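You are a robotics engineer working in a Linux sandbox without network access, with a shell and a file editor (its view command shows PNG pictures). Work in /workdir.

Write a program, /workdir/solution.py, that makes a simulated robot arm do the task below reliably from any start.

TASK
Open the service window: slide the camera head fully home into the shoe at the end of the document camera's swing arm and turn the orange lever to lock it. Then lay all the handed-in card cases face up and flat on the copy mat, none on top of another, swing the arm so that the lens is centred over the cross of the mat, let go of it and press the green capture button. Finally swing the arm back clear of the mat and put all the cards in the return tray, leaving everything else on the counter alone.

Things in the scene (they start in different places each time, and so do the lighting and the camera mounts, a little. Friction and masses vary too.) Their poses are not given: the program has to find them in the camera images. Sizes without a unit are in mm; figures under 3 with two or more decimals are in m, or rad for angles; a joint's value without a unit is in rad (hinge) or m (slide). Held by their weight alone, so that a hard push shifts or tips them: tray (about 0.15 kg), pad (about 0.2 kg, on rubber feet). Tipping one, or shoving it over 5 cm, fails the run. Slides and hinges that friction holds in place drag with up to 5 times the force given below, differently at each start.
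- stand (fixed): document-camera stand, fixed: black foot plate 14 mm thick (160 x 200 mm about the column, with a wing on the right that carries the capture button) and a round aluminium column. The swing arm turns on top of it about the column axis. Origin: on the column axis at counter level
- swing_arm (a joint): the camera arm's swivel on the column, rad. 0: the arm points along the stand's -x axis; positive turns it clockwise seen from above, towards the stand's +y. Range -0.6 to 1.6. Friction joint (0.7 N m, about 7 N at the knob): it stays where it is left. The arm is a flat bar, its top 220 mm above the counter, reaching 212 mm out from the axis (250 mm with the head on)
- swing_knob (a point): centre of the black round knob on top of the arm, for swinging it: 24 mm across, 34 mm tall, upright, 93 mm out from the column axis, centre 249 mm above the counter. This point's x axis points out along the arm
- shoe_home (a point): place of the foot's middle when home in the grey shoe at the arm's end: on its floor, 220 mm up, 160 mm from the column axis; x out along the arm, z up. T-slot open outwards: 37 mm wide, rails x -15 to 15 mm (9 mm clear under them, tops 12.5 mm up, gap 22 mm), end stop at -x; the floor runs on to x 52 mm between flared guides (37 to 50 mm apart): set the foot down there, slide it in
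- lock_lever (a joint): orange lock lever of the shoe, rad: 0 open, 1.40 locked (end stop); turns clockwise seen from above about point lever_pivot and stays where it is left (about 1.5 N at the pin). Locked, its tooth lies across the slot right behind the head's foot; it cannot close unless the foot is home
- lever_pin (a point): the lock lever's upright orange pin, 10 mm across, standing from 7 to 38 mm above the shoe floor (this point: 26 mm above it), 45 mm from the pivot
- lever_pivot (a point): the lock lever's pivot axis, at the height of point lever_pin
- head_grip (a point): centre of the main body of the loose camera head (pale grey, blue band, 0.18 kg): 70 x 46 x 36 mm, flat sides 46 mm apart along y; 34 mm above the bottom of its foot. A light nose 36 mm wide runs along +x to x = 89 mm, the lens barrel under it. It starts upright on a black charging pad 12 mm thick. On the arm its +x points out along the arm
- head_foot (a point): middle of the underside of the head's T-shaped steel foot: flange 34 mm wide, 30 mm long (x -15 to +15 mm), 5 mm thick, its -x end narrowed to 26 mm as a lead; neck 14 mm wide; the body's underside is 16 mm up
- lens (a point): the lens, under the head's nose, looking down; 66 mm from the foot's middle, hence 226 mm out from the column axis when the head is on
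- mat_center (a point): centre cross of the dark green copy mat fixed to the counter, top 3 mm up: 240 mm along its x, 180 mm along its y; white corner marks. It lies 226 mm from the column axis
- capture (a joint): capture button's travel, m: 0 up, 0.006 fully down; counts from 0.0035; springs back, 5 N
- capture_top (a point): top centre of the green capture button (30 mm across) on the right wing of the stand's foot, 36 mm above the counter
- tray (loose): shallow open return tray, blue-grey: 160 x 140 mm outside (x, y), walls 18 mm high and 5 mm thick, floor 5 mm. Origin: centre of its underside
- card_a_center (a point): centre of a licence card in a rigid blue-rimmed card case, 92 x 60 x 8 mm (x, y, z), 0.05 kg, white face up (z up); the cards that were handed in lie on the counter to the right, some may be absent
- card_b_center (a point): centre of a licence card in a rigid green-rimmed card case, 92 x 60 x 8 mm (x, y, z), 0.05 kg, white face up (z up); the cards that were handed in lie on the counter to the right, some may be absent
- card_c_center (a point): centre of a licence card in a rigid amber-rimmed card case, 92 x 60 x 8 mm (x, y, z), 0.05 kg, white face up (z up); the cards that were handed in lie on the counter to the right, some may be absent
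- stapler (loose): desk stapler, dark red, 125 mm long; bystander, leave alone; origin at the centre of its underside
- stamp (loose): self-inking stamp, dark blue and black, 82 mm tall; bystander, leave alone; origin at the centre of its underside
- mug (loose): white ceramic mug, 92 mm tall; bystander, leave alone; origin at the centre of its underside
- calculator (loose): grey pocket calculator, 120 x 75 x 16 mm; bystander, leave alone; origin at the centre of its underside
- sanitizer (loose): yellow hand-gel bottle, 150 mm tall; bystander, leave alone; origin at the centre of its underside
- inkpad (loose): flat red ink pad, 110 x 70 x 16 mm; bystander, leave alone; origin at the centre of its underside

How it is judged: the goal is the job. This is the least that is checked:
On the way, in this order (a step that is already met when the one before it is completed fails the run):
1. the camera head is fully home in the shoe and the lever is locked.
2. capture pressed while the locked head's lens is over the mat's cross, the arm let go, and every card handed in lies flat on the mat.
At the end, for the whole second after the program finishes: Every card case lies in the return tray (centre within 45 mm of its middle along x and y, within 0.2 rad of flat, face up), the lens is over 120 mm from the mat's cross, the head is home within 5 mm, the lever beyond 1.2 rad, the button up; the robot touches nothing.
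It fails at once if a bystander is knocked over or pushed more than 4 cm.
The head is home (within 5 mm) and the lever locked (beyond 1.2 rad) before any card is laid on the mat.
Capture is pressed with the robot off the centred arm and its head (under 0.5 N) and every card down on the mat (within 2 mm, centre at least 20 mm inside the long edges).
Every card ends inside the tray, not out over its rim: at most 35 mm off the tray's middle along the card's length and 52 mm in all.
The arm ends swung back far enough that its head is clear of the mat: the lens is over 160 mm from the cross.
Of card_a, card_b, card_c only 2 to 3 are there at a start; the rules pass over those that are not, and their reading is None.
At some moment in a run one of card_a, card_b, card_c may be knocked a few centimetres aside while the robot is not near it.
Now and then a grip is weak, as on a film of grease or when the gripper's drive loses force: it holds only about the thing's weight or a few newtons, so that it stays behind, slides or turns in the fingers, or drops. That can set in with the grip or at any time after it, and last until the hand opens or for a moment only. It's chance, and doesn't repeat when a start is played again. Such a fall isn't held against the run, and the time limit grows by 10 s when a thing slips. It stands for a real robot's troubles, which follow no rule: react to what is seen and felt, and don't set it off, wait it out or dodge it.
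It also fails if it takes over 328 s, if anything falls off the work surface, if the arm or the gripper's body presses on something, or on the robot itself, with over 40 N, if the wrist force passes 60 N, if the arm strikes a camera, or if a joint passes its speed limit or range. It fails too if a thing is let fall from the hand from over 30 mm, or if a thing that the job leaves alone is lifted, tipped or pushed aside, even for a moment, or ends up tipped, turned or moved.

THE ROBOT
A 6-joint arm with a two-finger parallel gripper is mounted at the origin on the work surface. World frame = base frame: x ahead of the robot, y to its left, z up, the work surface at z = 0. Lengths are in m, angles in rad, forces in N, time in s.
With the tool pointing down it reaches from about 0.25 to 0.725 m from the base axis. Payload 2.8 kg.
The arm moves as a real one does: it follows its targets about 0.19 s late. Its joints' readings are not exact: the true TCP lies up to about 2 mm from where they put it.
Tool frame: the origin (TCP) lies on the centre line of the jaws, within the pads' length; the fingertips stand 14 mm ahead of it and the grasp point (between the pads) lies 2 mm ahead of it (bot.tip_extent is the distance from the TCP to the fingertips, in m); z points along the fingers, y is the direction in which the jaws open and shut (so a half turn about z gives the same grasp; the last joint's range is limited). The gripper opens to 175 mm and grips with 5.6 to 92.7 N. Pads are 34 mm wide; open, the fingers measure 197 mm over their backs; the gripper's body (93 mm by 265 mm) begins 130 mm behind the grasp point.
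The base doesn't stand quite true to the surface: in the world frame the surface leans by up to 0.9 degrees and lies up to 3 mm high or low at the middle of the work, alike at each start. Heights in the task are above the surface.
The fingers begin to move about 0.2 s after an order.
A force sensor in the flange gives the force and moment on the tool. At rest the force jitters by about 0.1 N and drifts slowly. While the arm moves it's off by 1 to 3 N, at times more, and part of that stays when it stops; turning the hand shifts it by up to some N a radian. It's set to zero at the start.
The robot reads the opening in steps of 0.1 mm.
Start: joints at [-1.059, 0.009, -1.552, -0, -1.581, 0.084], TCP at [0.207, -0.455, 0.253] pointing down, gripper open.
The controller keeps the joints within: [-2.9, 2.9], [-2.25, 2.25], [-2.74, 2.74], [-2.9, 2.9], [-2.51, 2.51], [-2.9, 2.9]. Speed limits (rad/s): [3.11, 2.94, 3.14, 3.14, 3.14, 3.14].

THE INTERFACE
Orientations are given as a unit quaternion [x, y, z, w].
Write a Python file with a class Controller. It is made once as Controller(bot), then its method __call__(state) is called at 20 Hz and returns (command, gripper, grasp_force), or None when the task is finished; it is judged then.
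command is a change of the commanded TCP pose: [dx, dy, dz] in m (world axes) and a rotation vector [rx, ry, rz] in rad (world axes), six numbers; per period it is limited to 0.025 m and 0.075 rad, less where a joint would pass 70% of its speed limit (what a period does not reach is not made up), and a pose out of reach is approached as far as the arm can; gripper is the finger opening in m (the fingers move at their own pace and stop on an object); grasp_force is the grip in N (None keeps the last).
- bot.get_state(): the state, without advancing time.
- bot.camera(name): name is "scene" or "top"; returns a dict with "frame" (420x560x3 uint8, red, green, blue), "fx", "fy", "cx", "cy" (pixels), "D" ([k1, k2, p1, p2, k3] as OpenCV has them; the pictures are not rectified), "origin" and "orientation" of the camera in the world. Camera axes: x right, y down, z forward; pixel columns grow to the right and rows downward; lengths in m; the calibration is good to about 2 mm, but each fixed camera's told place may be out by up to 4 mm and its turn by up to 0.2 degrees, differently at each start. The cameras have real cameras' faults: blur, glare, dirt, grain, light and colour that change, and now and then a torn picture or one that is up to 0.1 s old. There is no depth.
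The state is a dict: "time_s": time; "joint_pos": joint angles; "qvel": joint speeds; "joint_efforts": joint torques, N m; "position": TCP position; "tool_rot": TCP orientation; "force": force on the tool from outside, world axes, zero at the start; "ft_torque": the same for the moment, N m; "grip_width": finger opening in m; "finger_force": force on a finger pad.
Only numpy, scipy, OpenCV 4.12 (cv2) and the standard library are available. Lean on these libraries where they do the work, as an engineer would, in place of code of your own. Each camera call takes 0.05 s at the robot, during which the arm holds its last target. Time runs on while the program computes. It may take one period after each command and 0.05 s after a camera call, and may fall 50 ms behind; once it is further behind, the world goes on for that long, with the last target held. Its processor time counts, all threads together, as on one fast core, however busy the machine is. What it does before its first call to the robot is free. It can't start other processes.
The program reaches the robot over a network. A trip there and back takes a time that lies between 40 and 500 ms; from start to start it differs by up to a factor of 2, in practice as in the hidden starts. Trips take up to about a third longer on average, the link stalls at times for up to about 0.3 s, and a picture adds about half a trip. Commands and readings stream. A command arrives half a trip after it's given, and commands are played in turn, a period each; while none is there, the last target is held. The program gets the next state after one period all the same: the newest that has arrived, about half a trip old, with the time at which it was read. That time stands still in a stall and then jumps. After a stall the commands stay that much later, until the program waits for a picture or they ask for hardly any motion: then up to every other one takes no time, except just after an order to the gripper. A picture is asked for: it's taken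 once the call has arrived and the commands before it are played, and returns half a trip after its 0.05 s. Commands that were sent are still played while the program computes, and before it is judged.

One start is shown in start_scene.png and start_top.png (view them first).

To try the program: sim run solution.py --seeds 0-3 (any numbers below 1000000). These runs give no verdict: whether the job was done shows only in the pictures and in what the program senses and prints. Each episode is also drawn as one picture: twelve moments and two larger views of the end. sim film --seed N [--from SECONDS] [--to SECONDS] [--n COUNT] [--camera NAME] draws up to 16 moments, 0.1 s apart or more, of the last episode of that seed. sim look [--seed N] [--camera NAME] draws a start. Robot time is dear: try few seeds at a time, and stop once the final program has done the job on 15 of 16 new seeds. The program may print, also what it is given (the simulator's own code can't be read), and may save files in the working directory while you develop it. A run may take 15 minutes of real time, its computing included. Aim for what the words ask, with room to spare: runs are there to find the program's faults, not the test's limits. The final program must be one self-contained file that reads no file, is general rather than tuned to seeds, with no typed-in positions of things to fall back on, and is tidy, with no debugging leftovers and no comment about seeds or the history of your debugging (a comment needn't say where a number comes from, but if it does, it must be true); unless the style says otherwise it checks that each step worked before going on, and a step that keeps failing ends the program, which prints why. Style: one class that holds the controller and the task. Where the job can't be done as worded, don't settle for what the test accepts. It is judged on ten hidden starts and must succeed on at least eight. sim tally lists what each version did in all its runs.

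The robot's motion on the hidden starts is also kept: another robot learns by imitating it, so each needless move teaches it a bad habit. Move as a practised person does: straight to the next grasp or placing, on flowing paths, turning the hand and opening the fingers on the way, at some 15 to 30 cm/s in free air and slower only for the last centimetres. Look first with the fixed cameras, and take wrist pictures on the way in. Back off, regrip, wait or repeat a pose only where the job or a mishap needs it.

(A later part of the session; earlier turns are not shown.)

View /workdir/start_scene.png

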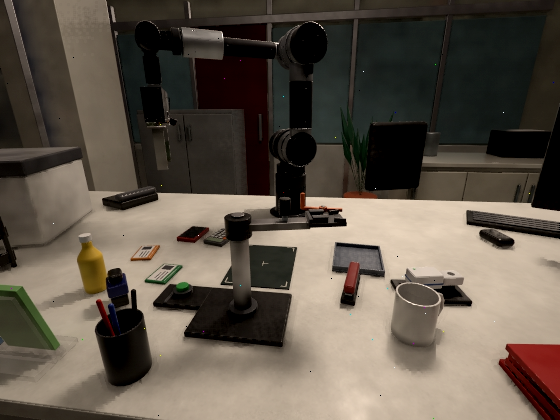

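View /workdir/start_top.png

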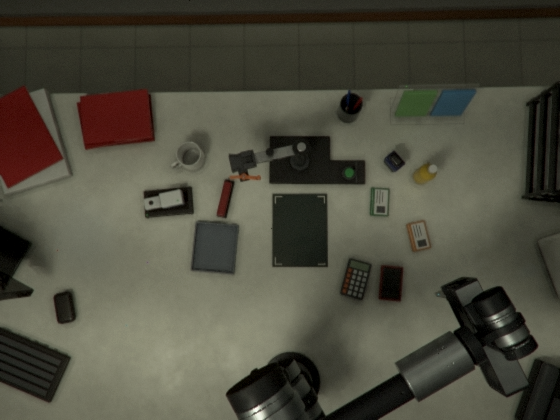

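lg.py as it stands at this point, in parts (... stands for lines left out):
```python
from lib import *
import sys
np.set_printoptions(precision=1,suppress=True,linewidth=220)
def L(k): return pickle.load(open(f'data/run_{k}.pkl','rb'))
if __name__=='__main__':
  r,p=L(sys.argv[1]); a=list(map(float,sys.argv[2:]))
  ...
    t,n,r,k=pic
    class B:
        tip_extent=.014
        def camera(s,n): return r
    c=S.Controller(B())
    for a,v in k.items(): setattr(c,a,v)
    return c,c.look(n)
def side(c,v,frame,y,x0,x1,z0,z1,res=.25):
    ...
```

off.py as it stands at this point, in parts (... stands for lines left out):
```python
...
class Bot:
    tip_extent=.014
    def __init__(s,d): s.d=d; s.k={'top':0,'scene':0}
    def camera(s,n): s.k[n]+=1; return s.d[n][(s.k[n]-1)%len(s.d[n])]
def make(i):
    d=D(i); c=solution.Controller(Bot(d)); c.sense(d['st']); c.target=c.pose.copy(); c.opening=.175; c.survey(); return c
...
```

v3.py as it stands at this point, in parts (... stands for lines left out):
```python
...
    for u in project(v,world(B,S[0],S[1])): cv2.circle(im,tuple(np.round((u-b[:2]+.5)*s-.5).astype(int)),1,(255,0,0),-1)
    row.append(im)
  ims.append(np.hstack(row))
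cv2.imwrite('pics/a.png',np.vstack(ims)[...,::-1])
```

```bash
cd /workdir; cp solution.py old1.py; python3 - <<'E'
s=open('solution.py').read()
geo=s[s.index("    # ---------------------------------------------------------------- geometry"):s.index("    # ---------------------------------------------------------------- motion")]
curve=s[s.index("    @staticmethod\n    def curve("):s.index("    def route(")]
see=s[s.index("    # ---------------------------------------------------------------- seeing"):s.index("    def survey(")]
head='''"""Opens the service window: mounts the camera head, captures the cards and returns them.

Poses are (x, y, z, yaw) in the counter's frame, which has z = 0 on the counter's surface.
The hand always points down; at yaw 0 its jaws open along y. The task is a generator that
yields once per control period, with the wanted hand pose in self.target.
"""
from itertools import product
from types import SimpleNamespace

import cv2
import numpy as np
from scipy.ndimage import map_coordinates
from scipy.optimize import least_squares, minimize
from scipy.spatial.transform import Rotation

MM = 1e-3
PERIOD = 0.05
TRIES = 4

# The counter's surface in the robot's frame, measured by touching it.
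COUNTER_LEAN = Rotation.from_rotvec([0.00316, 0.00492, 0.0])
COUNTER_ORIGIN = np.array([0.0, 0.0, 2.08 * MM])
POINT_DOWN = Rotation.from_euler("x", np.pi)

# Solid parts in mm: boxes (x0, x1, y0, y1, z0, z1, tone) and upright cylinders
# (x, y, radius, z0, z1, tone). The tone says how a part's outline stands out in a picture.
DARK, EITHER, LIGHT, UNSEEN = -1, 0, 1, None
STAND = ((-74, 84, -99, 99, 0, 13, DARK), (-74, 4, -214, -99, 0, 13, DARK),
         (0, 0, 19, 14, 190, UNSEEN), (0, 0, 27, 190, 232, DARK), (0, 0, 13, 236, 236, LIGHT),
         (-40, -160, 15, 14, 36, UNSEEN))
ARM = ((27, 138, -15, 15, 206, 220, EITHER), (138, 212, -25, 25, 214, 230, DARK),
       (166, 193, 25, 59, 214, 226, UNSEEN), (93, 0, 12, 232, 266, DARK))
LEVER = ((-40, 45, -4, 4, 227, 232, UNSEEN), (45, 0, 5, 227, 258, UNSEEN))
HEAD = ((-35, 35, -23, 23, 17, 52, UNSEEN), (35, 89, -18, 18, 24, 43, UNSEEN),
        (-35, 35, -23, 23, 52, 52, LIGHT), (35, 89, -18, 18, 43, 43, LIGHT),
        (66, 0, 7, 44, 44, DARK), (66, 0, 14, 4, 24, DARK))
HEAD_BAND = ((-35, 35, -23.5, -23, 28.5, 32.5, DARK),)
MAT = ((-120, 120, -90, 90, 0, 3, DARK),)
TRAY = ((-80, 80, -70, 70, 0, 18, DARK), (-75, 75, -65, 65, 18, 18, UNSEEN))
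CARD = ((-46, 46, -30, 30, 0, 8, UNSEEN),)
BOTTLE = ((0, 0, 32, 0, 125, UNSEEN), (0, 0, 18, 125, 150, UNSEEN))
HAND = ((-32, 30, 90, 131.5, 145, 248, DARK), (-32, 30, -132, -90, 145, 248, DARK),
        (-32, 30, -90, 90, 145, 248, UNSEEN))
HAND_ROOM = ((-64, 33, -133, 133, 128, 250, UNSEEN),)
FOREARM = ((0, 290, -30, 30, -30, 30, UNSEEN), (290, 440, -47, 47, -47, 47, UNSEEN),
           (440, 545, -70, 80, -110, 50, UNSEEN))

# Top views in mm: rectangles (x0, x1, y0, y1, brightness), painted in turn over the first.
STAND_LOOK = ((-90, 100, -230, 115, 1), (-75, 85, -100, 100, 0), (-75, 5, -215, 0, 0))
MAT_LOOK = ((-135, 135, -105, 105, 1), (-120, 120, -90, 90, 0))
TRAY_LOOK = ((-95, 95, -85, 85, 1), (-80, 80, -70, 70, 0))
HEAD_LOOK = ((-47, 75, -35, 35, 0), (-35, 35, -23, 23, 1), (35, 75, -18, 18, 1), (58, 70, -6, 6, 0))
CARD_LOOK = ((-45, 45, -29, 29, 0.1), (-42, 42, -26, 18, 1), (-42, 42, 22, 26, 0.35),
             (-35, -14, -18, 9, 0.1), (-3, 34, 8.5, 10.5, 0.3), (-5, 37, -0.5, 1.5, 0.3),
             (-1, 32, -9.5, -7.5, 0.3))
CARD_MATCH = {"top": 0.72, "scene": 0.6}

# Places on the stand and on the swing arm (x out along the arm), and other sizes, in m.
BUTTON = np.array([-40, -160, 36]) * MM
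KNOB = np.array([93, 0, 250]) * MM
SHOE = np.array([160, 0, 220]) * MM
PIVOT = np.array([180, 46, 255]) * MM
SHOE_MOUTH, HEAD_GRIP, HEAD_WIDTH, KNOB_WIDTH = 50 * MM, 35 * MM, 46 * MM, 24 * MM
LENS_RADIUS, PIN_RADIUS, PIN_WIDTH = 226 * MM, 45 * MM, 10 * MM
PAD_TOP, MAT_TOP, TRAY_FLOOR, CARD_THICK = 12 * MM, 3 * MM, 5 * MM, 8 * MM
MAT_SLOTS = ((-0.060, 0.047), (-0.060, -0.047), (0.046, 0.040), (0.046, -0.040))
LEVER_OPEN, LEVER_TRAVEL, ARM_PARKED = np.radians(160), 1.40, 1.3

# The robot.
REACH, SHOULDER_HEIGHT, UPPER_ARM = 0.725, 0.255, 0.355
SIDE_STIFFNESS = 4000.0     # N/m at the fingers
CRUISE, ACCEL = 0.28, 0.8
TURN_RADIUS = 0.22          # a radian of the hand's turn takes as long as this much travel


class Controller:
    def __init__(self, bot):
        self.bot = bot
        self.tip = bot.tip_extent
        self.camera_fix = {"top": np.zeros(6), "scene": np.zeros(6)}
        self.target = self.sent = self.opening = None
        self.grip_force = 20.0
        self.rise = 0.0             # how far the hand must go straight up before it is free
        self.head_out = None        # how far the head sits short of home, once it is in the shoe
        self.lever = 0.0
        self.cards = []             # in the order they came to rest, so later ones may cover earlier
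        self.steps = self.task()

    def __call__(self, state):
        self.sense(state)
        if self.target is None:
            self.target, self.opening = self.pose.copy(), self.width
            self.sent = state["position"], Rotation.from_quat(state["tool_rot"])
        try:
            next(self.steps)
        except StopIteration:
            return None
        except RuntimeError as reason:
            print(f"Stopped: {reason}.")
            return None
        position = COUNTER_LEAN.apply(self.target[:3]) + COUNTER_ORIGIN
        turn = COUNTER_LEAN * Rotation.from_euler("z", self.target[3]) * POINT_DOWN
        command = np.r_[position - self.sent[0], (turn * self.sent[1].inv()).as_rotvec()]
        self.sent = position, turn
        return command, self.opening, self.grip_force

    def sense(self, state):
        self.joints, self.force, self.width = state["joint_pos"], np.array(state["force"]), state["grip_width"]
        x_axis = (COUNTER_LEAN.inv() * Rotation.from_quat(state["tool_rot"])).apply([1, 0, 0])
        near = self.joints[0] - self.joints[5]
        self.pose = np.r_[COUNTER_LEAN.inv().apply(state["position"] - COUNTER_ORIGIN),
                          near + self.wrap(np.arctan2(x_axis[1], x_axis[0]) - near)]

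    # ---------------------------------------------------------------- the task

    def task(self):
        self.survey()
        yield from self.install_head()
        yield from self.capture()
        yield from self.park_arm()
        yield from self.return_cards()
        print("Done: the cards are captured and lie in the tray.")

    def install_head(self):
        for _ in range(TRIES):
            yield from self.mount_head()
            yield from self.lock_lever()
            yield from self.approach(self.next_card(self.on_mat))
            self.inspect_arm()
            if self.lever > 1.3 and self.head_home():
                return
            print(f"The lever stands at {self.lever:.2f} rad, the head {self.head_out / MM:.0f} mm out.")
        raise RuntimeError("the head will not lock in the shoe")

    def capture(self):
        centred = self.bearing(self.mat)
        for _ in range(2 * TRIES):
            if self.next_card(self.on_mat):
                yield from self.park_arm()
                yield from self.move_cards(self.on_mat, self.mat_places)
            yield from self.swing_arm(centred)
            if self.next_card(self.on_mat):
                continue
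            top = self.from_frame(self.stand, BUTTON + [0, 0, self.tip])
            top = self.hand_pose(top - [0, 0, 0, np.radians(65)])
            yield from self.travel(top + [0, 0, 0.012, 0], above=0.02, opening=0.0, arrive=0.04)
            self.rise = 0.02
            self.check_cards("scene")
            self.inspect_arm(self.check_cards("top"))
            off_centre = abs(self.arm - centred) * LENS_RADIUS
            print("lens", (self.arm - centred) * LENS_RADIUS / MM)
            if self.next_card(self.on_mat):
                print("A card has left its place on the mat.")
            elif off_centre > 0.005:
                print(f"The lens is {off_centre / MM:.0f} mm off the cross.")
            elif (yield from self.press_button(top)):
                return
        raise RuntimeError("the cards could not be captured")

    def park_arm(self):
        parked = self.stand[3] + np.pi - ARM_PARKED
        if self.arm > parked + 0.3:
            yield from self.swing_arm(parked)

    def return_cards(self):
        for _ in range(TRIES):
            yield from self.move_cards(self.in_tray, self.tray_places)
            yield from self.stand_back(self.tray)
            self.check_cards("top")
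            if not self.next_card(self.in_tray):
                return
        raise RuntimeError("the cards do not stay in the tray")

    # ---------------------------------------------------------------- head and lever

    def head_home(self):
        return self.head_out is not None and self.head_out < 0.003

    def mount_head(self):
        for _ in range(2 * TRIES):
            if self.head_home():
                return
            head = self.head if self.head_out is None else self.seated_head()
            grasp = self.hand_pose(head + [0, 0, HEAD_GRIP, 0])
            yield from self.travel(grasp, above=0.035, opening=HEAD_WIDTH + 0.024)
            held = yield from self.grip(HEAD_WIDTH, 20)
            self.rise = 0.035
            if held and self.head_out is None:
                held = yield from self.bring_to_shoe(grasp[3] - head[3])
            if held:
                yield from self.slide_home()
            else:
                print("The head is not in the hand.")
                yield from self.find_head_again()
        raise RuntimeError("the head will not go into the shoe")

    def bring_to_shoe(self, twist):
        """Carries the head to the shoe's mouth and sets its foot down there."""
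        mouth = self.on_arm(SHOE + [SHOE_MOUTH, 0, HEAD_GRIP]) + [0, 0, 0, twist]
        self.rise = 0.012
        if not (yield from self.travel(mouth + [0, 0, 0.016, 0], load=HEAD, holding=HEAD_WIDTH)):
            return False
        yield from self.settle(0.004)
        slip, pitch = self.head_in_hand(twist)
        print("in hand", slip / MM, pitch)
        mouth = self.from_frame(mouth - [0, 0, 0, twist], -slip) + [0, 0, 0, twist]
        yield from self.shift(mouth + [0, 0, 0.003, 0], arrive=0.01)
        touched = yield from self.push([0, 0, -1], 0.010, 0.007, limit=2.5)
        print("floor", touched, (self.pose - mouth) / MM)
        self.target[2] = self.pose[2] + 0.0015
        self.head_out = SHOE_MOUTH
        return touched

    def slide_home(self):
        start = self.target.copy()
        yield from self.wait(0.15)
        stopped = yield from self.push(-self.heading(self.arm), self.head_out + 0.008, 0.012, limit=7,
                                       brisk=self.head_out - 0.002, yielding=True)
        self.head_out -= np.linalg.norm((self.pose - start)[:2])
        print("home", stopped, self.head_out / MM, self.to_frame(self.on_arm(SHOE), self.pose[:3]) / MM)
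        self.target[:2] = self.pose[:2]
        yield
        self.inspect_shoe()
        print("seen", self.head_out / MM)
        yield from self.release(HEAD_WIDTH + 0.016)
        self.rise = 0.035

    def find_head_again(self):
        self.opening = HEAD_WIDTH + 0.03
        yield from self.wait(0.5)
        self.look("scene")
        yield from self.stand_back(self.pose)
        self.look("scene")
        self.head, self.head_out = self.find_head(self.look("top", 3)), None

    def lock_lever(self):
        """Pushes the pin round with the face of one finger, until the end stop is felt."""
        pivot, opened = self.on_arm(PIVOT), self.arm + LEVER_OPEN
        ahead = self.heading(opened - LEVER_TRAVEL / 2 - np.pi / 2)
        play = 0.008

        def pin(turned):
            return pivot[:3] + PIN_RADIUS * self.heading(opened - turned)

        straddle = self.hand_pose(np.r_[pin(self.lever), opened - LEVER_TRAVEL / 2])
        self.grip_force = 30
        yield from self.travel(straddle, above=0.02, opening=PIN_WIDTH + 2 * play, arrive=0.03)
        rest = self.force
        arc = [np.r_[pin(turned) + play * ahead, straddle[3]] for turned in np.linspace(self.lever, LEVER_TRAVEL, 12)]
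        drag = 0.0
        for self.target in self.timed(self.curve([straddle] + arc, [(0.002, 0.002)] * 11), 0.06, 0.3, arrive=0.015):
            yield
            drag = (rest - self.force) @ ahead
            if drag > 25:
                break
        else:
            stopped = yield from self.push(ahead, 0.012, 0.012, limit=6)
            print("lever", stopped, drag, (self.pose[:3] - arc[-1][:3]) @ ahead / MM)
        self.target[:2] = self.pose[:2] - 0.003 * ahead[:2]
        self.lever, self.rise = LEVER_TRAVEL, 0.035
        yield
        self.check_cards("top")

    # ---------------------------------------------------------------- swing arm and button

    def swing_arm(self, goal):
        for _ in range(TRIES):
            grasp = self.hand_pose(self.on_arm(KNOB), further=goal - self.arm)
            yield from self.travel(grasp, above=0.034, opening=KNOB_WIDTH + 0.024)
            rest = self.force
            self.rise = 0.036
            if not (yield from self.grip(KNOB_WIDTH, 30, "top")):
                print("The knob is not in the hand.")
                yield from self.release(self.width + 0.024)
                yield from self.stand_back(self.stand)
                self.inspect_arm()
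                continue
            print("knob", self.force - rest, self.to_frame(self.on_arm(KNOB), self.pose[:3]) / MM)
            yield from self.turn_knob(goal, rest)
            spread = max(0.0, self.width - KNOB_WIDTH) / 2
            self.arm = self.bearing(self.pose) - np.sign(goal - self.arm) * spread / KNOB[0]
            print("swung", self.arm - goal, self.force - rest)
            self.target[:2] = self.pose[:2]
            self.look("scene")
            yield from self.release(self.width + 0.022, "top")
            if abs(self.arm - goal) < 0.03:
                return
            print("The knob slipped.")
        raise RuntimeError("the arm will not swing")

    def turn_knob(self, goal, rest):
        """Leads the held knob round the column, giving way along the arm."""
        start, yaw, radius, lead = self.arm, self.target[3], KNOB[0], 0.0
        arc = self.timed(self.curve([np.zeros(4), [KNOB[0] * (goal - start), 0, 0, 0]], []), 0.09, 0.2)[:, 0] / KNOB[0]
        for step, turned in enumerate(np.r_[arc, np.full(40, arc[-1])]):
            now, load = self.bearing(self.pose), self.force - rest
            radius += 0.02 * MM * load @ self.heading(now)
            if step < len(arc):
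                bend = -load @ self.heading(now + np.pi / 2) / SIDE_STIFFNESS / KNOB[0]
                lead += 0.2 * (bend * step / len(arc) - lead)
            elif (goal - now) * np.sign(arc[-1]) < 0.005:
                return
            elif step > len(arc) + 4:
                lead += 0.15 * (goal - now)
            self.target = np.r_[(self.stand[:3] + radius * self.heading(start + turned + lead))[:2], KNOB[2], yaw + turned]
            yield
            if self.width > KNOB_WIDTH + 0.006 or np.linalg.norm(load) > 48:
                yield from self.wait(0.4)
                return

    def press_button(self, top):
        rest = self.force
        yield from self.shift(top - [0, 0, 0.0052, 0], speed=0.04, leave=0.04)
        for step in range(24):
            depth, load = top[2] - self.pose[2], (self.force - rest)[2]
            if depth > 0.0047 or load > 10:
                break
            self.target[2] -= 0.0002 * (step > 3)
            yield
        print("button", depth / MM, load)
        self.rise = 0.03
        return depth > 0.004 and load > 1.5

    # ---------------------------------------------------------------- cards

    def overlap(self, card, other):
        first, second = ((tuple(c.pose[:2] / MM), (88, 56), np.degrees(c.pose[3])) for c in (card, other))
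        return cv2.rotatedRectangleIntersection(first, second)[0] != cv2.INTERSECT_NONE

    def beneath(self, card):
        return [other for other in self.cards[:self.cards.index(card)] if self.overlap(card, other)]

    def within(self, pose, frame, half_x, half_y):
        corners = self.place(pose, np.c_[self.prism(CARD[0])[0], np.zeros(4)])
        return bool((np.abs(self.to_frame(frame, corners)[:, :2]) < [half_x, half_y]).all())

    def on_mat(self, card):
        return self.within(card.pose, self.mat, 0.124, 0.094) and not self.beneath(card)

    def in_tray(self, card):
        return self.within(card.pose, self.tray, 0.077, 0.067) and all(
            self.in_tray(other) and np.linalg.norm((card.pose - other.pose)[:2]) < 0.025 for other in self.beneath(card))

    def floor(self, points):
        """The height of the highest of counter, mat and tray floor under the points."""
        return max([0.0] + [z for frame, half, z in ((self.mat, (0.123, 0.093), MAT_TOP), (self.tray, (0.08, 0.07), TRAY_FLOOR))
                            if (np.abs(self.to_frame(frame, points)[:, :2]) < half).all(1).any()])

    def next_card(self, placed):
        """The card to move next: a lost one, one on top of another, or else the nearest."""
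        waiting = [card for card in self.cards if card.lost or not placed(card)]
        return min(waiting, default=None, key=lambda card: (
            not card.lost, -len(self.beneath(card)), np.linalg.norm((card.pose - self.mat)[:2] + [0.1, 0])))

    def mat_places(self):
        grid = sorted(product(np.linspace(-0.066, 0.066, 7), np.linspace(-0.052, 0.052, 5)), key=lambda p: -np.hypot(*p))
        places = [self.from_frame(self.mat, [x, y, MAT_TOP]) + [0, 0, 0, turn]
                  for turn in (0, np.pi / 2) for x, y in list(MAT_SLOTS) + grid]
        return [pose for pose in places if self.within(pose, self.mat, 0.115, 0.085)]

    def tray_places(self):
        stack = [card.pose for card in self.cards if self.in_tray(card)]
        middle = self.from_frame(self.tray, [0, 0, TRAY_FLOOR])
        if stack:
            top = max(stack, key=lambda pose: pose[2])
            offset = (middle - top)[:2]
            middle[:3] = *(top[:2] + offset * min(1, 0.018 / (np.linalg.norm(offset) + 1e-9))), top[2] + CARD_THICK
        return [middle, middle + [0, 0, 0, np.pi / 2]]

    def room(self, hands, parts, without=None):
        """How much room the hand and the given parts have at each pose, at most 8 mm."""
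        hands = np.atleast_2d(hands)
        bodies = [(CARD, card.pose) for card in self.cards if card is not without] + [(TRAY, self.tray)]
        points = np.vstack([self.cloud(bodies + self.fixtures() + self.bottles), self.clutter])
        points = points[(points[:, 2] > hands[:, 2].min() - self.tip - MM)
                        & (np.linalg.norm(points[:, :2] - hands[:, :2].mean(0), axis=1) < 0.3)]
        return self.gaps(hands, HAND_ROOM + parts, points).clip(max=0.008)

    def plan_grasp(self, card):
        """Across the card's middle if there is room, else off the middle or end to end."""
        across = [(0.060, 0, (x, 0, 0)) for x in (0, 0.012, -0.012, 0.022, -0.022)]
        lengthwise = [(0.092, np.pi / 2, (0, y, 0)) for y in (0, 0.01, -0.01)]
        best = None
        for play, (width, turn, offset) in product((0.010, 0.006), across + lengthwise):
            hand = self.hand_pose(self.from_frame(card.pose, offset) + [0, 0, 0, turn])
            fingers = self.fingers(width + 2 * play, width)
            hand[2] = max(card.pose[2], self.floor(self.cloud([(fingers, hand)], 0.02))) + self.tip + 0.0015
            room = self.room(hand, fingers, without=card)[0]
            if best is None or room > best.room + MM:
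                best = SimpleNamespace(hand=hand, width=width, opening=width + 2 * play, room=room)
            if room > 0.006:
                break
        return best

    def plan_release(self, card, grasp, places):
        """The first of the places with room for the card and the fingers: (hand pose, card pose)."""
        offset, twist = self.to_frame(grasp.hand, card.pose[:3]), card.pose[3] - grasp.hand[3]
        hands = np.array([self.hand_pose(place - [0, 0, 0, twist]) for place in places])
        hands[:, :2] -= [(self.axes(hand) @ offset)[:2] for hand in hands]
        hands[:, 2] += self.tip + 0.002
        length, width = 152 - grasp.width / MM, grasp.width / MM
        x = offset[0] / MM
        parts = self.fingers(grasp.width + 0.014, 0) + ((x - length / 2, x + length / 2, -width / 2, width / 2, -16, 0, UNSEEN),)
        room = self.room(hands, parts)
        best = np.argmax(room > min(0.007, room.max() - MM))
        return hands[best], np.r_[places[best][:3], hands[best, 3] + twist]

    def approach(self, card):
        grasp = self.plan_grasp(card)
        hover = grasp.hand + [0, 0, 0.04, 0]
        if np.linalg.norm(hover - self.target) > 0.004 or abs(self.opening - grasp.opening) > MM:
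            yield from self.travel(hover, opening=grasp.opening, arrive=0.07)
            self.rise = 0.0
        return grasp

    def move_cards(self, placed, places):
        for _ in range(3 * TRIES + 2):
            card = self.next_card(placed)
            if not card:
                return
            if card.lost:
                yield from self.find_card_again(card)
                continue
            grasp = yield from self.approach(card)
            if not self.check_cards("scene").moved:
                yield from self.move_card(card, grasp, places)
        raise RuntimeError("the cards keep slipping")

    def move_card(self, card, grasp, places):
        if grasp.room > 0.004 and not card.fell:
            yield from self.shift(grasp.hand, leave=0.07)
        else:
            print("Little room beside the card: feeling the way down.")
            yield from self.shift(grasp.hand + [0, 0, 0.02, 0], leave=0.07)
            yield from self.settle()
            if (yield from self.push([0, 0, -1], 0.02, 0.006, limit=2.5)):
                self.target[2] = self.pose[2] + MM
        self.cards.remove(card)
        self.rise = 0.018
        held = yield from self.grip(grasp.width, 20, "top")
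        print("card grip", (self.pose - grasp.hand) / MM, self.width, grasp.room)
        lying = card.pose
        if held:
            hand, place = self.plan_release(card, grasp, places())
            held = yield from self.travel(hand, above=0.02, load=CARD, holding=grasp.width)
        if held:
            yield from self.settle(0.004)
            held = abs(self.width - grasp.width) < 0.004
        self.cards.append(card)
        card.seen, card.fell = {}, False
        if held:
            card.pose, self.rise = place, 0.018
            yield from self.release(grasp.width + 0.014, "top")
            return
        print("The card slipped out of the hand.", self.pose, self.target)
        card.lost = card.fell = True
        yield from self.brake(grasp.opening)
        card.pose = np.r_[self.pose[:2], lying[2:]]

    def find_card_again(self, card):
        for aside in (0.0, 0.8, -0.8):
            yield from self.stand_back(card.pose, aside)
            self.look("scene")
            view = self.look("top", 3)
            if self.relocate(card, view, 0.3):
                self.check_cards("top")
                return
        raise RuntimeError("a card is not to be seen face up")

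'''
geo=geo.replace('''    def centred(self):
        return self.bearing(self.mat)

''','').replace('''        return bodies + [(HEAD, self.on_arm(SHOE))] * self.head_on
''','''        return bodies if self.head_out is None else bodies + [(HEAD, self.seated_head())]

    def seated_head(self):
        return self.on_arm(SHOE + [self.head_out, 0, 0])

    def fingers(self, opening, closing_to=None):
        """The two fingers as boxes, with the space they sweep in closing."""
        inner, outer = (opening if closing_to is None else closing_to) / MM / 2, opening / MM / 2 + 11
        return tuple((-17, 17, *sides, -self.tip / MM, 128, UNSEEN) for sides in ((inner, outer), (-outer, -inner)))

    def robot(self):
        """The parts of the robot that can get in the way of the cameras, as (parts, pose)."""
        base, shoulder, elbow = self.joints[:3]
        corner = UPPER_ARM * np.sin(shoulder) * self.heading(base) + [0, 0, SHOULDER_HEIGHT + UPPER_ARM * np.cos(shoulder)]
        return [(HAND + self.fingers(self.width), self.pose),
                (FOREARM, np.r_[corner, base, shoulder - elbow - np.pi / 2, 0])]
''').replace('''        """For each pose, the least distance from the points to boxes (in mm) that move with it."""
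        poses = np.atleast_2d(poses)
''','''        """For each pose, the least distance from the points to the boxes that move with it."""
''').replace("enumerate(local)).min(1)","enumerate(local))").replace("return np.sqrt(np.min(squares, 0))","return np.sqrt(np.min(squares, axis=(0, 2), initial=1.0))")
motion='''    # ---------------------------------------------------------------- motion

    def hand_pose(self, pose, further=0.0):
        """Of two equal grasps half a turn apart, the one that keeps the last joint near mid-range."""
        middle = np.arctan2(pose[1], pose[0]) - further / 2
        return np.r_[pose[:3], middle + self.wrap(pose[3] - middle, np.pi)]

'''+curve+'''    def route(self, goal, above, opening, load):
        """The shortest arch to the goal that keeps the hand clear of everything tall.

        It leaves straight up for at least self.rise and comes straight down for at least `above`.
        """
        start, rise, bend, scale = self.target, self.rise, 0.022, np.array([1, 1, 1, TURN_RADIUS])
        obstacles = self.cloud(self.fixtures() + self.bottles)
        obstacles = obstacles[obstacles[:, 2] > 0.03]
        boxes = HAND_ROOM + self.fingers(max(opening, self.opening), min(opening, self.opening) * (load is None))
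        if load is HEAD:
            boxes += ((-35, 35, -23, 23, -HEAD_GRIP / MM, 17, UNSEEN),)
        lowest = start[2] + rise + bend * (rise > 0), goal[2] + above + bend
        levels = [[low] + [z for z in (0.11, 0.16, 0.21, 0.26, 0.315) if z > low + 0.015] for low in lowest]
        arches = []
        for up, down, bulge in product(*levels, (0, 0.04, 0.08, 0.13)):
            a, b = np.r_[start[:2], up, start[3]], np.r_[goal[:2], down, goal[3]]
            middle = (a + b) / 2
            middle[:2] *= 1 - bulge / np.linalg.norm(middle[:2])
            legs = [np.linalg.norm((middle - end) * scale) for end in (a, b)]
            near = [min(0.09, 0.7 * leg) for leg in legs]
            cuts = [(min(up - start[2] - rise, 0.1), near[0]), (legs[0] - near[0], legs[1] - near[1]),
                    (near[1], min(down - goal[2] - above, 0.1))]
            if np.linalg.norm(middle[:2]) > 0.29 or not bulge:
                arches.append((up + down + sum(legs), [start, a, middle, b, goal], cuts))
        best = -np.inf, None
        for _, points, cuts in sorted(arches, key=lambda arch: arch[0])[:60]:
            line = self.curve(points, cuts)
            poses = line[::5]
            aside = np.minimum(*(np.linalg.norm((poses - end)[:, :2], axis=1) for end in (start, goal)))
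            spare = (self.gaps(poses, boxes, obstacles) - np.minimum(0.02, 0.2 * aside))[aside > 0.004].min(initial=1.0)
            if spare > best[0]:
                best = spare, line, points
            if spare >= 0:
                break
        print("route", np.round(best[0], 4), np.round(best[2][1:4], 3).tolist())
        return best[1]

    def travel(self, goal, above=0.0, opening=None, load=None, holding=None, arrive=0.0):
        """Moves to the goal, setting the fingers on the way. False if what is held gets lost."""
        opening = self.opening if opening is None else opening
        free = self.target[2] + self.rise - MM
        if load is None and np.linalg.norm((goal - self.target)[:2]) < 0.008 and abs(goal[3] - self.target[3]) < 0.1:
            self.opening = opening
            yield from self.shift(goal, arrive=arrive)
            return True
        poses = self.timed(self.route(goal, above, opening, load), arrive=arrive)
        for step, self.target in enumerate(poses):
            if self.target[2] > free:
                self.opening = opening
            yield
            if holding and abs(self.width - holding) > 0.004:
                self.ahead = poses[step:]
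                return False
        return True

    def brake(self, opening):
        """Eases to a stop along the interrupted path, or goes back up if it was on its way down."""
        self.opening, self.rise = opening, 0.0
        ahead = getattr(self, "ahead", [self.target])
        for at in np.cumsum(np.linspace(1, 0, 6)):
            pose = np.array([np.interp(at, np.arange(len(ahead)), column) for column in np.transpose(ahead)])
            self.target = np.r_[pose[:2], max(pose[2], self.target[2]), pose[3]]
            yield
        self.rise = max(0.0, 0.04 - self.target[2])

    def stand_back(self, place, aside=0.0):
        """Draws the hand in towards the base, out of the top camera's view of a place."""
        bearing = np.arctan2(place[1], place[0]) + aside
        goal = np.r_[0.29 * self.heading(bearing)[:2], np.clip(self.target[2], 0.11, 0.2), self.target[3]]
        yield from self.travel(goal, above=-0.022)
        yield from self.settle(0.01)
        self.rise = 0.0

    def shift(self, goal, **pace):
        for self.target in self.timed(self.curve([self.target, goal], []), **pace):
            yield

    def wait(self, seconds):
        for _ in range(round(seconds / PERIOD)):
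            yield

    def settle(self, within=0.002):
        for _ in range(16):
            if np.linalg.norm((self.pose - self.target)[:3]) < within:
                return
            yield

    def push(self, direction, distance, speed, limit, brisk=0.0, yielding=False):
        """Creeps along a direction until the force against it passes the limit; True if it does."""
        direction, rest, gone = np.asarray(direction, float), self.force, 0.0
        while gone < distance:
            step = PERIOD * np.clip(5 * (brisk - gone), speed, min(0.045, speed + 8 * gone))
            gone += step
            self.target = self.target + np.r_[step * direction, 0]
            if yielding:
                across = self.force - rest - ((self.force - rest) @ direction) * direction
                self.target[:3] += np.array([0.03, 0.03, 0.01]) * MM * (across - across.clip(-1.5, 1.5))
            yield
            if (rest - self.force) @ direction > limit:
                return True
        return False

    def grip(self, width, force, camera=None):
        """Closes the fingers, looking at the cards meanwhile. True if they hold something that wide."""
        yield from self.settle(0.012)
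        self.opening, self.grip_force = 0.0, force
        yield
        if camera:
            self.check_cards(camera)
        last = np.inf
        for _ in range(24):
            yield
            if self.width < width + 0.004 and abs(last - self.width) < 0.0004:
                break
            last = self.width
        return abs(self.width - width) < 0.004

    def release(self, opening, camera=None):
        self.opening, held = opening, self.width
        yield
        if camera:
            self.check_cards(camera)
        for _ in range(20):
            if self.width > held + MM:
                return
            yield

'''
see=see.replace('''        shot = shots[0]
''','''        shot = shots[0]
        self.sense(self.bot.get_state())
''').replace('''    def visible(self, view, points, bodies, own=None):''','''    def visible(self, view, points, bodies):''').replace('''                flat = own is not None and own[-3] == own[-2] == part[-2]
                if part is not own and part[-2] > part[-3] and not flat:''','''                if part[-2] > part[-3]:''').replace("name=name, image=image,","name=name, image=image, moved=False,")
tail='''    # ---------------------------------------------------------------- finding things

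    @staticmethod
    def level(x, y, yaw, z=0.0):
        return np.array([x, y, z, yaw])

    @staticmethod
    def first(name, matches, wanted=lambda pose: True):
        for _, pose in matches:
            if wanted(pose):
                return pose
        raise RuntimeError(f"the {name} is not to be seen")

    def survey(self):
        top, scene = self.look("top", 3), self.look("scene", 3)
        self.find_fixtures(top, scene)
        self.tray, self.head = self.find_tray(top, scene), self.find_head(top)
        self.cards = [SimpleNamespace(number=number, pose=pose, seen={}, lost=False, fell=False)
                      for number, pose in enumerate(self.find_cards(top, 0.0)[:3])]
        if len(self.cards) < 2:
            raise RuntimeError("fewer than two cards are to be seen")
        self.track_cards(scene)
        self.find_bystanders(top)
        print("survey", self.stand, self.mat, self.arm, self.tray, self.head, [c.pose for c in self.cards], [b[1] for b in self.bottles])

    def find_fixtures(self, top, scene):
        """Finds stand, mat and swing arm, and trues both cameras on them and on the robot's hand."""
        ahead, level = np.arange(-0.48, 0.5, 0.06), self.level
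        stand = self.first("stand", self.search(top, top.grey, STAND_LOOK, 0.014, ahead, 0.005))
        mat = self.first("mat", self.search(top, top.grey, MAT_LOOK, MAT_TOP, ahead, 0.005),
                         lambda pose: abs(np.linalg.norm((pose - stand)[:2]) - LENS_RADIUS) < 0.02)
        found, _ = self.fit([top], lambda v: [(STAND, level(*v[:3])), (MAT, level(*v[3:]))],
                            np.r_[stand[[0, 1, 3]], mat[[0, 1, 3]]], [0.01, 0.01, 0.1] * 2, (4, 2))
        self.stand = level(*found[:3])
        arm = max(self.stand[3] + np.pi - np.arange(-0.6, 1.6, 0.01), key=lambda angle: self.orange(top, 0.0, angle))
        found, share = self.fit(
            [top, scene],
            lambda v: [(STAND, level(*v[:3])), (MAT, level(*v[3:6])), (ARM, level(*v[:2], v[6])), (HAND, self.pose)],
            np.r_[found, arm], [0.01, 0.01, 0.1] * 2 + [0.1], (5, 3, 1.5), cameras=True)
        if share < 0.4:
            raise RuntimeError("the stand and the mat do not look as they should")
        self.stand, self.mat, self.arm = level(*found[:3]), level(*found[3:6]), found[6]

    def find_tray(self, top, scene):
        tray = self.first("tray", self.search(top, top.grey, TRAY_LOOK, 0.018, np.arange(-1.5, 1.6, 0.1), 0.005),
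                          lambda pose: np.hypot(*pose[:2]) < REACH
                          and min(np.linalg.norm((pose - other)[:2]) for other in (self.stand, self.mat)) > 0.19)
        fits = [self.fit([top, scene], lambda v: [(TRAY, self.level(*v))], tray[[0, 1, 3]] + [0, 0, turn],
                         [0.01, 0.01, 0.1], (4, 2.5, 1.5)) for turn in (0, np.pi / 2)]
        return self.level(*max(fits, key=lambda fitted: fitted[1])[0])

    def find_head(self, top):
        head = self.first("camera head", self.search(top, top.grey, HEAD_LOOK, PAD_TOP + 0.052, np.arange(0, 6.28, 0.13), 0.005))
        found, share = self.fit([top], lambda v: [(HEAD, self.level(*v, PAD_TOP))], head[[0, 1, 3]], [0.01, 0.01, 0.1])
        if share < 0.4:
            raise RuntimeError("the camera head is not to be seen upright")
        return self.level(*found, PAD_TOP)

    def find_bystanders(self, top):
        """Notes the outlines of whatever else lies on the counter, and the tall yellow bottle."""
        area, step = (0.15, 0.8, -0.62, 0.62), 0.003
        plan, points = self.plan_view(top, top.white, 0.016, area, step)
        outlines = points[cv2.Canny((100 * np.log(plan + 0.05) + 250).clip(0, 255).astype(np.uint8), 70, 100, L2gradient=True) > 0]
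        known = [(((-54, 54, -38, 38, 0, 20, UNSEEN),), card.pose) for card in self.cards]
        known += [(((-130, 130, -100, 100, 0, 20, UNSEEN),), self.mat), (((-90, 90, -80, 80, 0, 20, UNSEEN),), self.tray)]
        self.clutter = outlines[self.visible(top, outlines, known + self.fixtures() + self.robot())]
        plan, points = self.plan_view(top, top.image, 0.07, area, step)
        yellow = cv2.blur(np.minimum(plan[..., 0], plan[..., 1]) / (plan[..., 2] + 0.05), (13, 13))
        self.bottles = [(BOTTLE, np.r_[points[np.unravel_index(yellow.argmax(), yellow.shape)][:2], 0, 0])]

    def orange(self, view, turned, angle):
        """How well orange in the picture matches the lever's handle, at given lever and arm angles."""
        along = np.linspace(-0.035 if self.head_out is None else 0.008, 0.045, 17)
        handle = self.place(self.lever_pose(turned, angle), np.c_[along, 0 * along, 0 * along + 0.231])
        return np.percentile(self.sample(view, view.image[..., 0], handle) - self.sample(view, view.image[..., 2], handle), 30)

    def fit_arm(self, view, angle, out):
        """((arm angle, the head's way from home), share of the outline that fits) near a guess."""
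        parts = HEAD + HEAD_BAND * (view.name == "scene")
        return self.fit([view], lambda v: [(ARM, self.on_arm(np.zeros(3), v[0])), (parts, self.on_arm(SHOE + [v[1], 0, 0], v[0]))],
                        [angle, out], [0.03, 0.005], (3, 1.5), others=self.robot() + [(STAND, self.stand)])

    def inspect_arm(self, view=None):
        """Measures the arm's angle, the head's seat and the lever from above."""
        for _ in range(2):
            view = view or self.look("top")
            found, share = self.fit_arm(view, self.arm, self.head_out)
            if share < 0.45:
                found, share = max((self.fit_arm(view, self.arm + turn, self.head_out) for turn in np.arange(-0.24, 0.25, 0.06)),
                                   key=lambda fitted: fitted[1])
            print("inspect", found - [self.arm, 0], share)
            if share > 0.35:
                self.arm, self.head_out = found
                self.lever = max(np.arange(0, 1.5, 0.025), key=lambda turned: self.orange(view, turned, self.arm))
                print("lever seen", self.lever)
                return
            view = None
        raise RuntimeError("the head is not to be seen on the swing arm")

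    def inspect_shoe(self):
        """Measures, from the side, how far the head is from home."""
        view = self.look("scene")
        found, share = self.fit_arm(view, self.arm, max(self.head_out, 0.0))
        print("shoe", found - [self.arm, 0], share)
        self.arm, self.head_out = found

    def head_in_hand(self, twist):
        """How far the head has slid in the fingers (along it, across it, up), and how it has tipped."""
        view = self.look("scene")
        held = self.pose - [0, 0, HEAD_GRIP, twist]

        def build(v):
            return [(HEAD + HEAD_BAND, np.r_[self.from_frame(held, [v[0], 0, v[1]]), v[2], 0])]

        found, share = self.fit([view], build, np.zeros(3), [0.005, 0.005, 0.1], (4, 2, 1.5), others=self.robot() + self.fixtures())
        print("in hand share", share)
        return np.array([found[0], 0, found[1]]), found[2]

    def align_card(self, view, pose, covers=()):
        """Refines a card's pose on the detail of its print: (score, pose, share of it in view)."""
        template, cells = self.paint(CARD_LOOK, 0.0025)
        cells = cells + [0, 0, CARD_THICK]
        blockers = self.fixtures() + self.robot() + list(covers)
        seen = self.visible(view, self.place(pose, cells[::2, ::2].reshape(-1, 3)), blockers)
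        seen = np.kron(seen.reshape(cells[::2, ::2].shape[:2]), np.ones((2, 2), bool))[:len(template), :template.shape[1]]
        if seen.mean() < 0.3:
            return 0.0, pose, seen.mean()
        cover = cv2.GaussianBlur(seen.astype(np.float32), (0, 0), 4) + 1e-6

        def detail(patch):
            patch = (patch - cv2.GaussianBlur(patch * seen, (0, 0), 4) / cover)[seen]
            return (patch - patch.mean()) / (patch.std() + 0.002)

        wanted = detail(template)
        steps = np.array([[MM, 0, 0, 0], [0, MM, 0, 0], [0, 0, 0, 0.03]])
        result = minimize(
            lambda shift: -np.mean(wanted * detail(self.sample(view, view.white, self.place(pose + shift @ steps, cells)))),
            np.zeros(3), method="Nelder-Mead",
            options={"initial_simplex": np.vstack([np.zeros(3), 2 * np.eye(3)]), "xatol": 0.3, "fatol": 0.01, "maxfev": 70})
        return -result.fun, pose + result.x @ steps, seen.mean()

    def find_cards(self, view, z, **where):
        """Poses of the cards that lie at about the level z, best match first."""
        matches = self.search(view, view.white, CARD_LOOK, z + CARD_THICK, np.arange(-3.1, 3.1, 0.17), 0.004, detail=0.012, **where)
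        aligned = [self.align_card(view, pose - [0, 0, CARD_THICK, 0]) for _, pose in matches[:6]]
        return [pose for score, pose, share in aligned if score > CARD_MATCH[view.name] and share > 0.55]

    def relocate(self, card, view, reach):
        """Looks round its last place for a card that has moved. True if it is found."""
        x, y, z = card.pose[:3]
        others = [other for other in self.cards if other is not card]
        for pose in self.find_cards(view, z, area=(x - reach, x + reach, y - reach, y + reach)):
            if not any(np.linalg.norm((pose - other.pose)[:2]) < 0.012 and abs(self.wrap(pose[3] - other.pose[3])) < 0.2
                       for other in others):
                print("  moved", card.number, (pose - card.pose) / MM)
                self.cards = others + [card]
                card.pose, card.seen, card.lost = pose, {}, False
                under = [other.pose[2] + CARD_THICK for other in self.beneath(card)
                         if (np.abs(self.to_frame(other.pose, pose[:3])[:2]) < [0.044, 0.028]).all()]
                pose[2] = max(under + [self.floor(pose[None, :3])])
                card.pose = self.align_card(view, pose)[1]
                return True
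        return False

    def track_cards(self, view):
        """Follows the cards that are in view, and returns those that are gone from their places."""
        gone = []
        for index, card in enumerate(self.cards):
            covers = [(CARD, np.r_[other.pose[:2], card.pose[2] + CARD_THICK, other.pose[3]])
                      for other in self.cards[index + 1:] if self.overlap(card, other)]
            score, pose, share = self.align_card(view, card.pose, covers)
            print("  track", view.name, card.number, round(score, 2), round(share, 2), np.round((pose - card.pose) / MM, 1))
            if score > CARD_MATCH[view.name]:
                card.seen[view.name], card.lost = score, False
                moved = np.linalg.norm((pose - card.pose) * [1, 1, 0, 0.04]) > 0.005
                if share > 0.6 and (moved or view.name == "top"):
                    card.pose, view.moved = pose, view.moved or moved
            elif share > 0.6 and score < card.seen.get(view.name, 0.9 * (view.name == "top")) - 0.25:
                gone.append(card)
        return gone

    def check_cards(self, camera):
        """Brings the cards' poses up to date from one camera, and returns the view."""
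        view = self.look(camera)
        if self.track_cards(view):
            view = self.look(camera)    # the first picture may have been torn
            for card in self.track_cards(view):
                print("A card has been moved.")
                card.lost, view.moved = not self.relocate(card, view, 0.14), True
        return view
'''
open('solution.py','w').write(head+geo+motion+see+tail)
d=open('devtail.py').read()
d=d.replace("k = {a: (np.copy(v) if isinstance(v, np.ndarray) else dict(v) if isinstance(v, dict) else v) for a, v in vars(c).items() if a in ('stand','mat','arm','tray','head','head_on','lever','cards','camera_fix','pose','target','width')}","k = __import__('copy').deepcopy({a: v for a, v in vars(c).items() if a in ('stand','mat','arm','tray','head','head_out','lever','cards','camera_fix','target','opening','rise','bottles')}); k['st'] = s.b.get_state()")
d=d.replace("def print(*a): _b.print('%.2f' % _T[0], *a)","_LOG = []\ndef print(*a):\n    _LOG.append('%.2f ' % _T[0] + ' '.join('%.3f' % x if isinstance(x, float) else str(x) for x in a))\n    if not str(a[0]).startswith(('  track', 'route')): _b.print(_LOG[-1])")
d=d.replace("(np.array(s.rows), s.pics)","(np.array(s.rows), s.pics, _LOG)").replace("> 45","> 35")
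open('devtail.py','w').write(d)
l=open('lg.py').read()
l=l.replace("def L(k): return pickle.load(open(f'data/run_{k}.pkl','rb'))","def L(k): return pickle.load(open(f'data/run_{k}.pkl','rb'))[:2]\ndef LOG(k): return pickle.load(open(f'data/run_{k}.pkl','rb'))[2]").replace("        def camera(s,n): return r\n","        def camera(s,n): return r\n        def get_state(s): return k['st']\n")
open('lg.py','w').write(l)
o=open('off.py').read().replace("    def camera(","    def get_state(s): return s.d['st']\n    def camera(")
open('off.py','w').write(o)
E
cat > t3.py <<'E'
from off import *
S=solution; solution.print=lambda *a:None
ims=[]
for i in range(16):
    c=make(i); v=c.look('top')
    im=show(v.image**2*255,None,(110,100,560,420),1.1,.8)
    def dots(P,col):
        for u in c.project(v,P): cv2.circle(im,tuple(np.round((u-[110,100]+.5)*1.1-.5).astype(int)),0,col,-1)
    dots(c.clutter,(255,0,0)); dots(c.cloud(c.bottles+[(S.TRAY,c.tray),(S.HEAD,c.head)]+[(S.CARD,k.pose) for k in c.cards]),(0,255,0)); dots(c.cloud(c.robot()),(0,255,255))
    print(i,c.tray,[(round(g.room*1e3,1),g.width,np.round(c.to_frame(k.pose,g.hand[:3])*1e3)) for k in c.cards for g in [c.plan_grasp(k)]])
    ims.append(im)
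cv2.imwrite('pics/a.png',np.vstack([np.hstack(ims[i:i+4]) for i in range(0,16,4)])[...,::-1])
E
OMP_NUM_THREADS=1 python3 t3.py
```

View /workdir/pics/a.png

```text
0 [0.4232 0.2695 0.     0.0296] [(np.float64(8.0), 0.092, array([ 0.,  0., 16.])), (np.float64(8.0), 0.06, array([ 0.,  0., 16.]))]
1 [0.4221 0.2479 0.     0.0984] [(np.float64(8.0), 0.06, array([ 0.,  0., 16.])), (np.float64(8.0), 0.06, array([ 0.,  0., 16.])), (np.float64(8.0), 0.06, array([ 0.,  0., 16.]))]
2 [0.4241 0.2414 0.     0.1563] [(np.float64(8.0), 0.06, array([ 0.,  0., 16.])), (np.float64(8.0), 0.06, array([ 0.,  0., 16.])), (np.float64(8.0), 0.06, array([ 0.,  0., 16.]))]
3 [0.4227 0.2653 0.     2.908 ] [(np.float64(8.0), 0.06, array([ 0.,  0., 16.])), (np.float64(8.0), 0.06, array([ 0.,  0., 16.])), (np.float64(8.0), 0.06, array([-12.,   0.,  16.]))]
4 [0.4349 0.2466 0.     0.0826] [(np.float64(8.0), 0.06, array([ 0.,  0., 16.])), (np.float64(8.0), 0.06, array([ 0.,  0., 16.])), (np.float64(8.0), 0.06, array([ 0.,  0., 16.]))]
5 [0.4238 0.2649 0.     0.021 ] [(np.float64(8.0), 0.06, array([ 0.,  0., 16.])), (np.float64(8.0), 0.06, array([ 0.,  0., 16.]))]
6 [0.4169 0.2742 0.     0.0542] [(np.float64(8.0), 0.06, array([ 0.,  0., 16.])), (np.float64(8.0), 0.06, array([-12.,   0.,  16.])), (np.float64(8.0), 0.06, array([ 0.,  0., 16.]))]
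7 [ 0.4264  0.2656  0.     -0.1011] [(np.float64(8.0), 0.06, array([ 0.,  0., 16.])), (np.float64(8.0), 0.06, array([ 0.,  0., 16.]))]
8 [0.4274 0.2647 0.     0.1622] [(np.float64(8.0), 0.06, array([ 0.,  0., 16.])), (np.float64(8.0), 0.06, array([ 0.,  0., 16.]))]
9 [ 0.4294  0.2499  0.     -0.0963] [(np.float64(8.0), 0.06, array([ 0.,  0., 16.])), (np.float64(8.0), 0.06, array([ 0.,  0., 16.]))]
10 [ 0.433   0.2445  0.     -0.1009] [(np.float64(8.0), 0.06, array([ 0.,  0., 16.])), (np.float64(8.0), 0.06, array([ 0.,  0., 16.])), (np.float64(8.0), 0.06, array([ 0.,  0., 16.]))]
11 [0.4216 0.2736 0.     0.1989] [(np.float64(8.0), 0.06, array([ 0.,  0., 16.])), (np.float64(8.0), 0.06, array([ 0.,  0., 16.]))]
12 [ 0.4172  0.2453  0.     -0.0901] [(np.float64(8.0), 0.06, array([ 0.,  0., 16.])), (np.float64(8.0), 0.06, array([ 0.,  0., 16.])), (np.float64(8.0), 0.06, array([ 0.,  0., 16.]))]
13 [ 0.4149  0.2727  0.     -0.0954] [(np.float64(8.0), 0.06, array([ 0.,  0., 16.])), (np.float64(8.0), 0.06, array([ 0.,  0., 16.]))]
14 [ 0.4238  0.281   0.     -0.0038] [(np.float64(8.0), 0.06, array([ 0.,  0., 16.])), (np.float64(8.0), 0.06, array([ 0.,  0., 16.]))]
15 [ 0.4124  0.2634  0.     -0.0655] [(np.float64(8.0), 0.06, array([ 0.,  0., 16.])), (np.float64(8.0), 0.06, array([ 0.,  0., 16.]))]
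```

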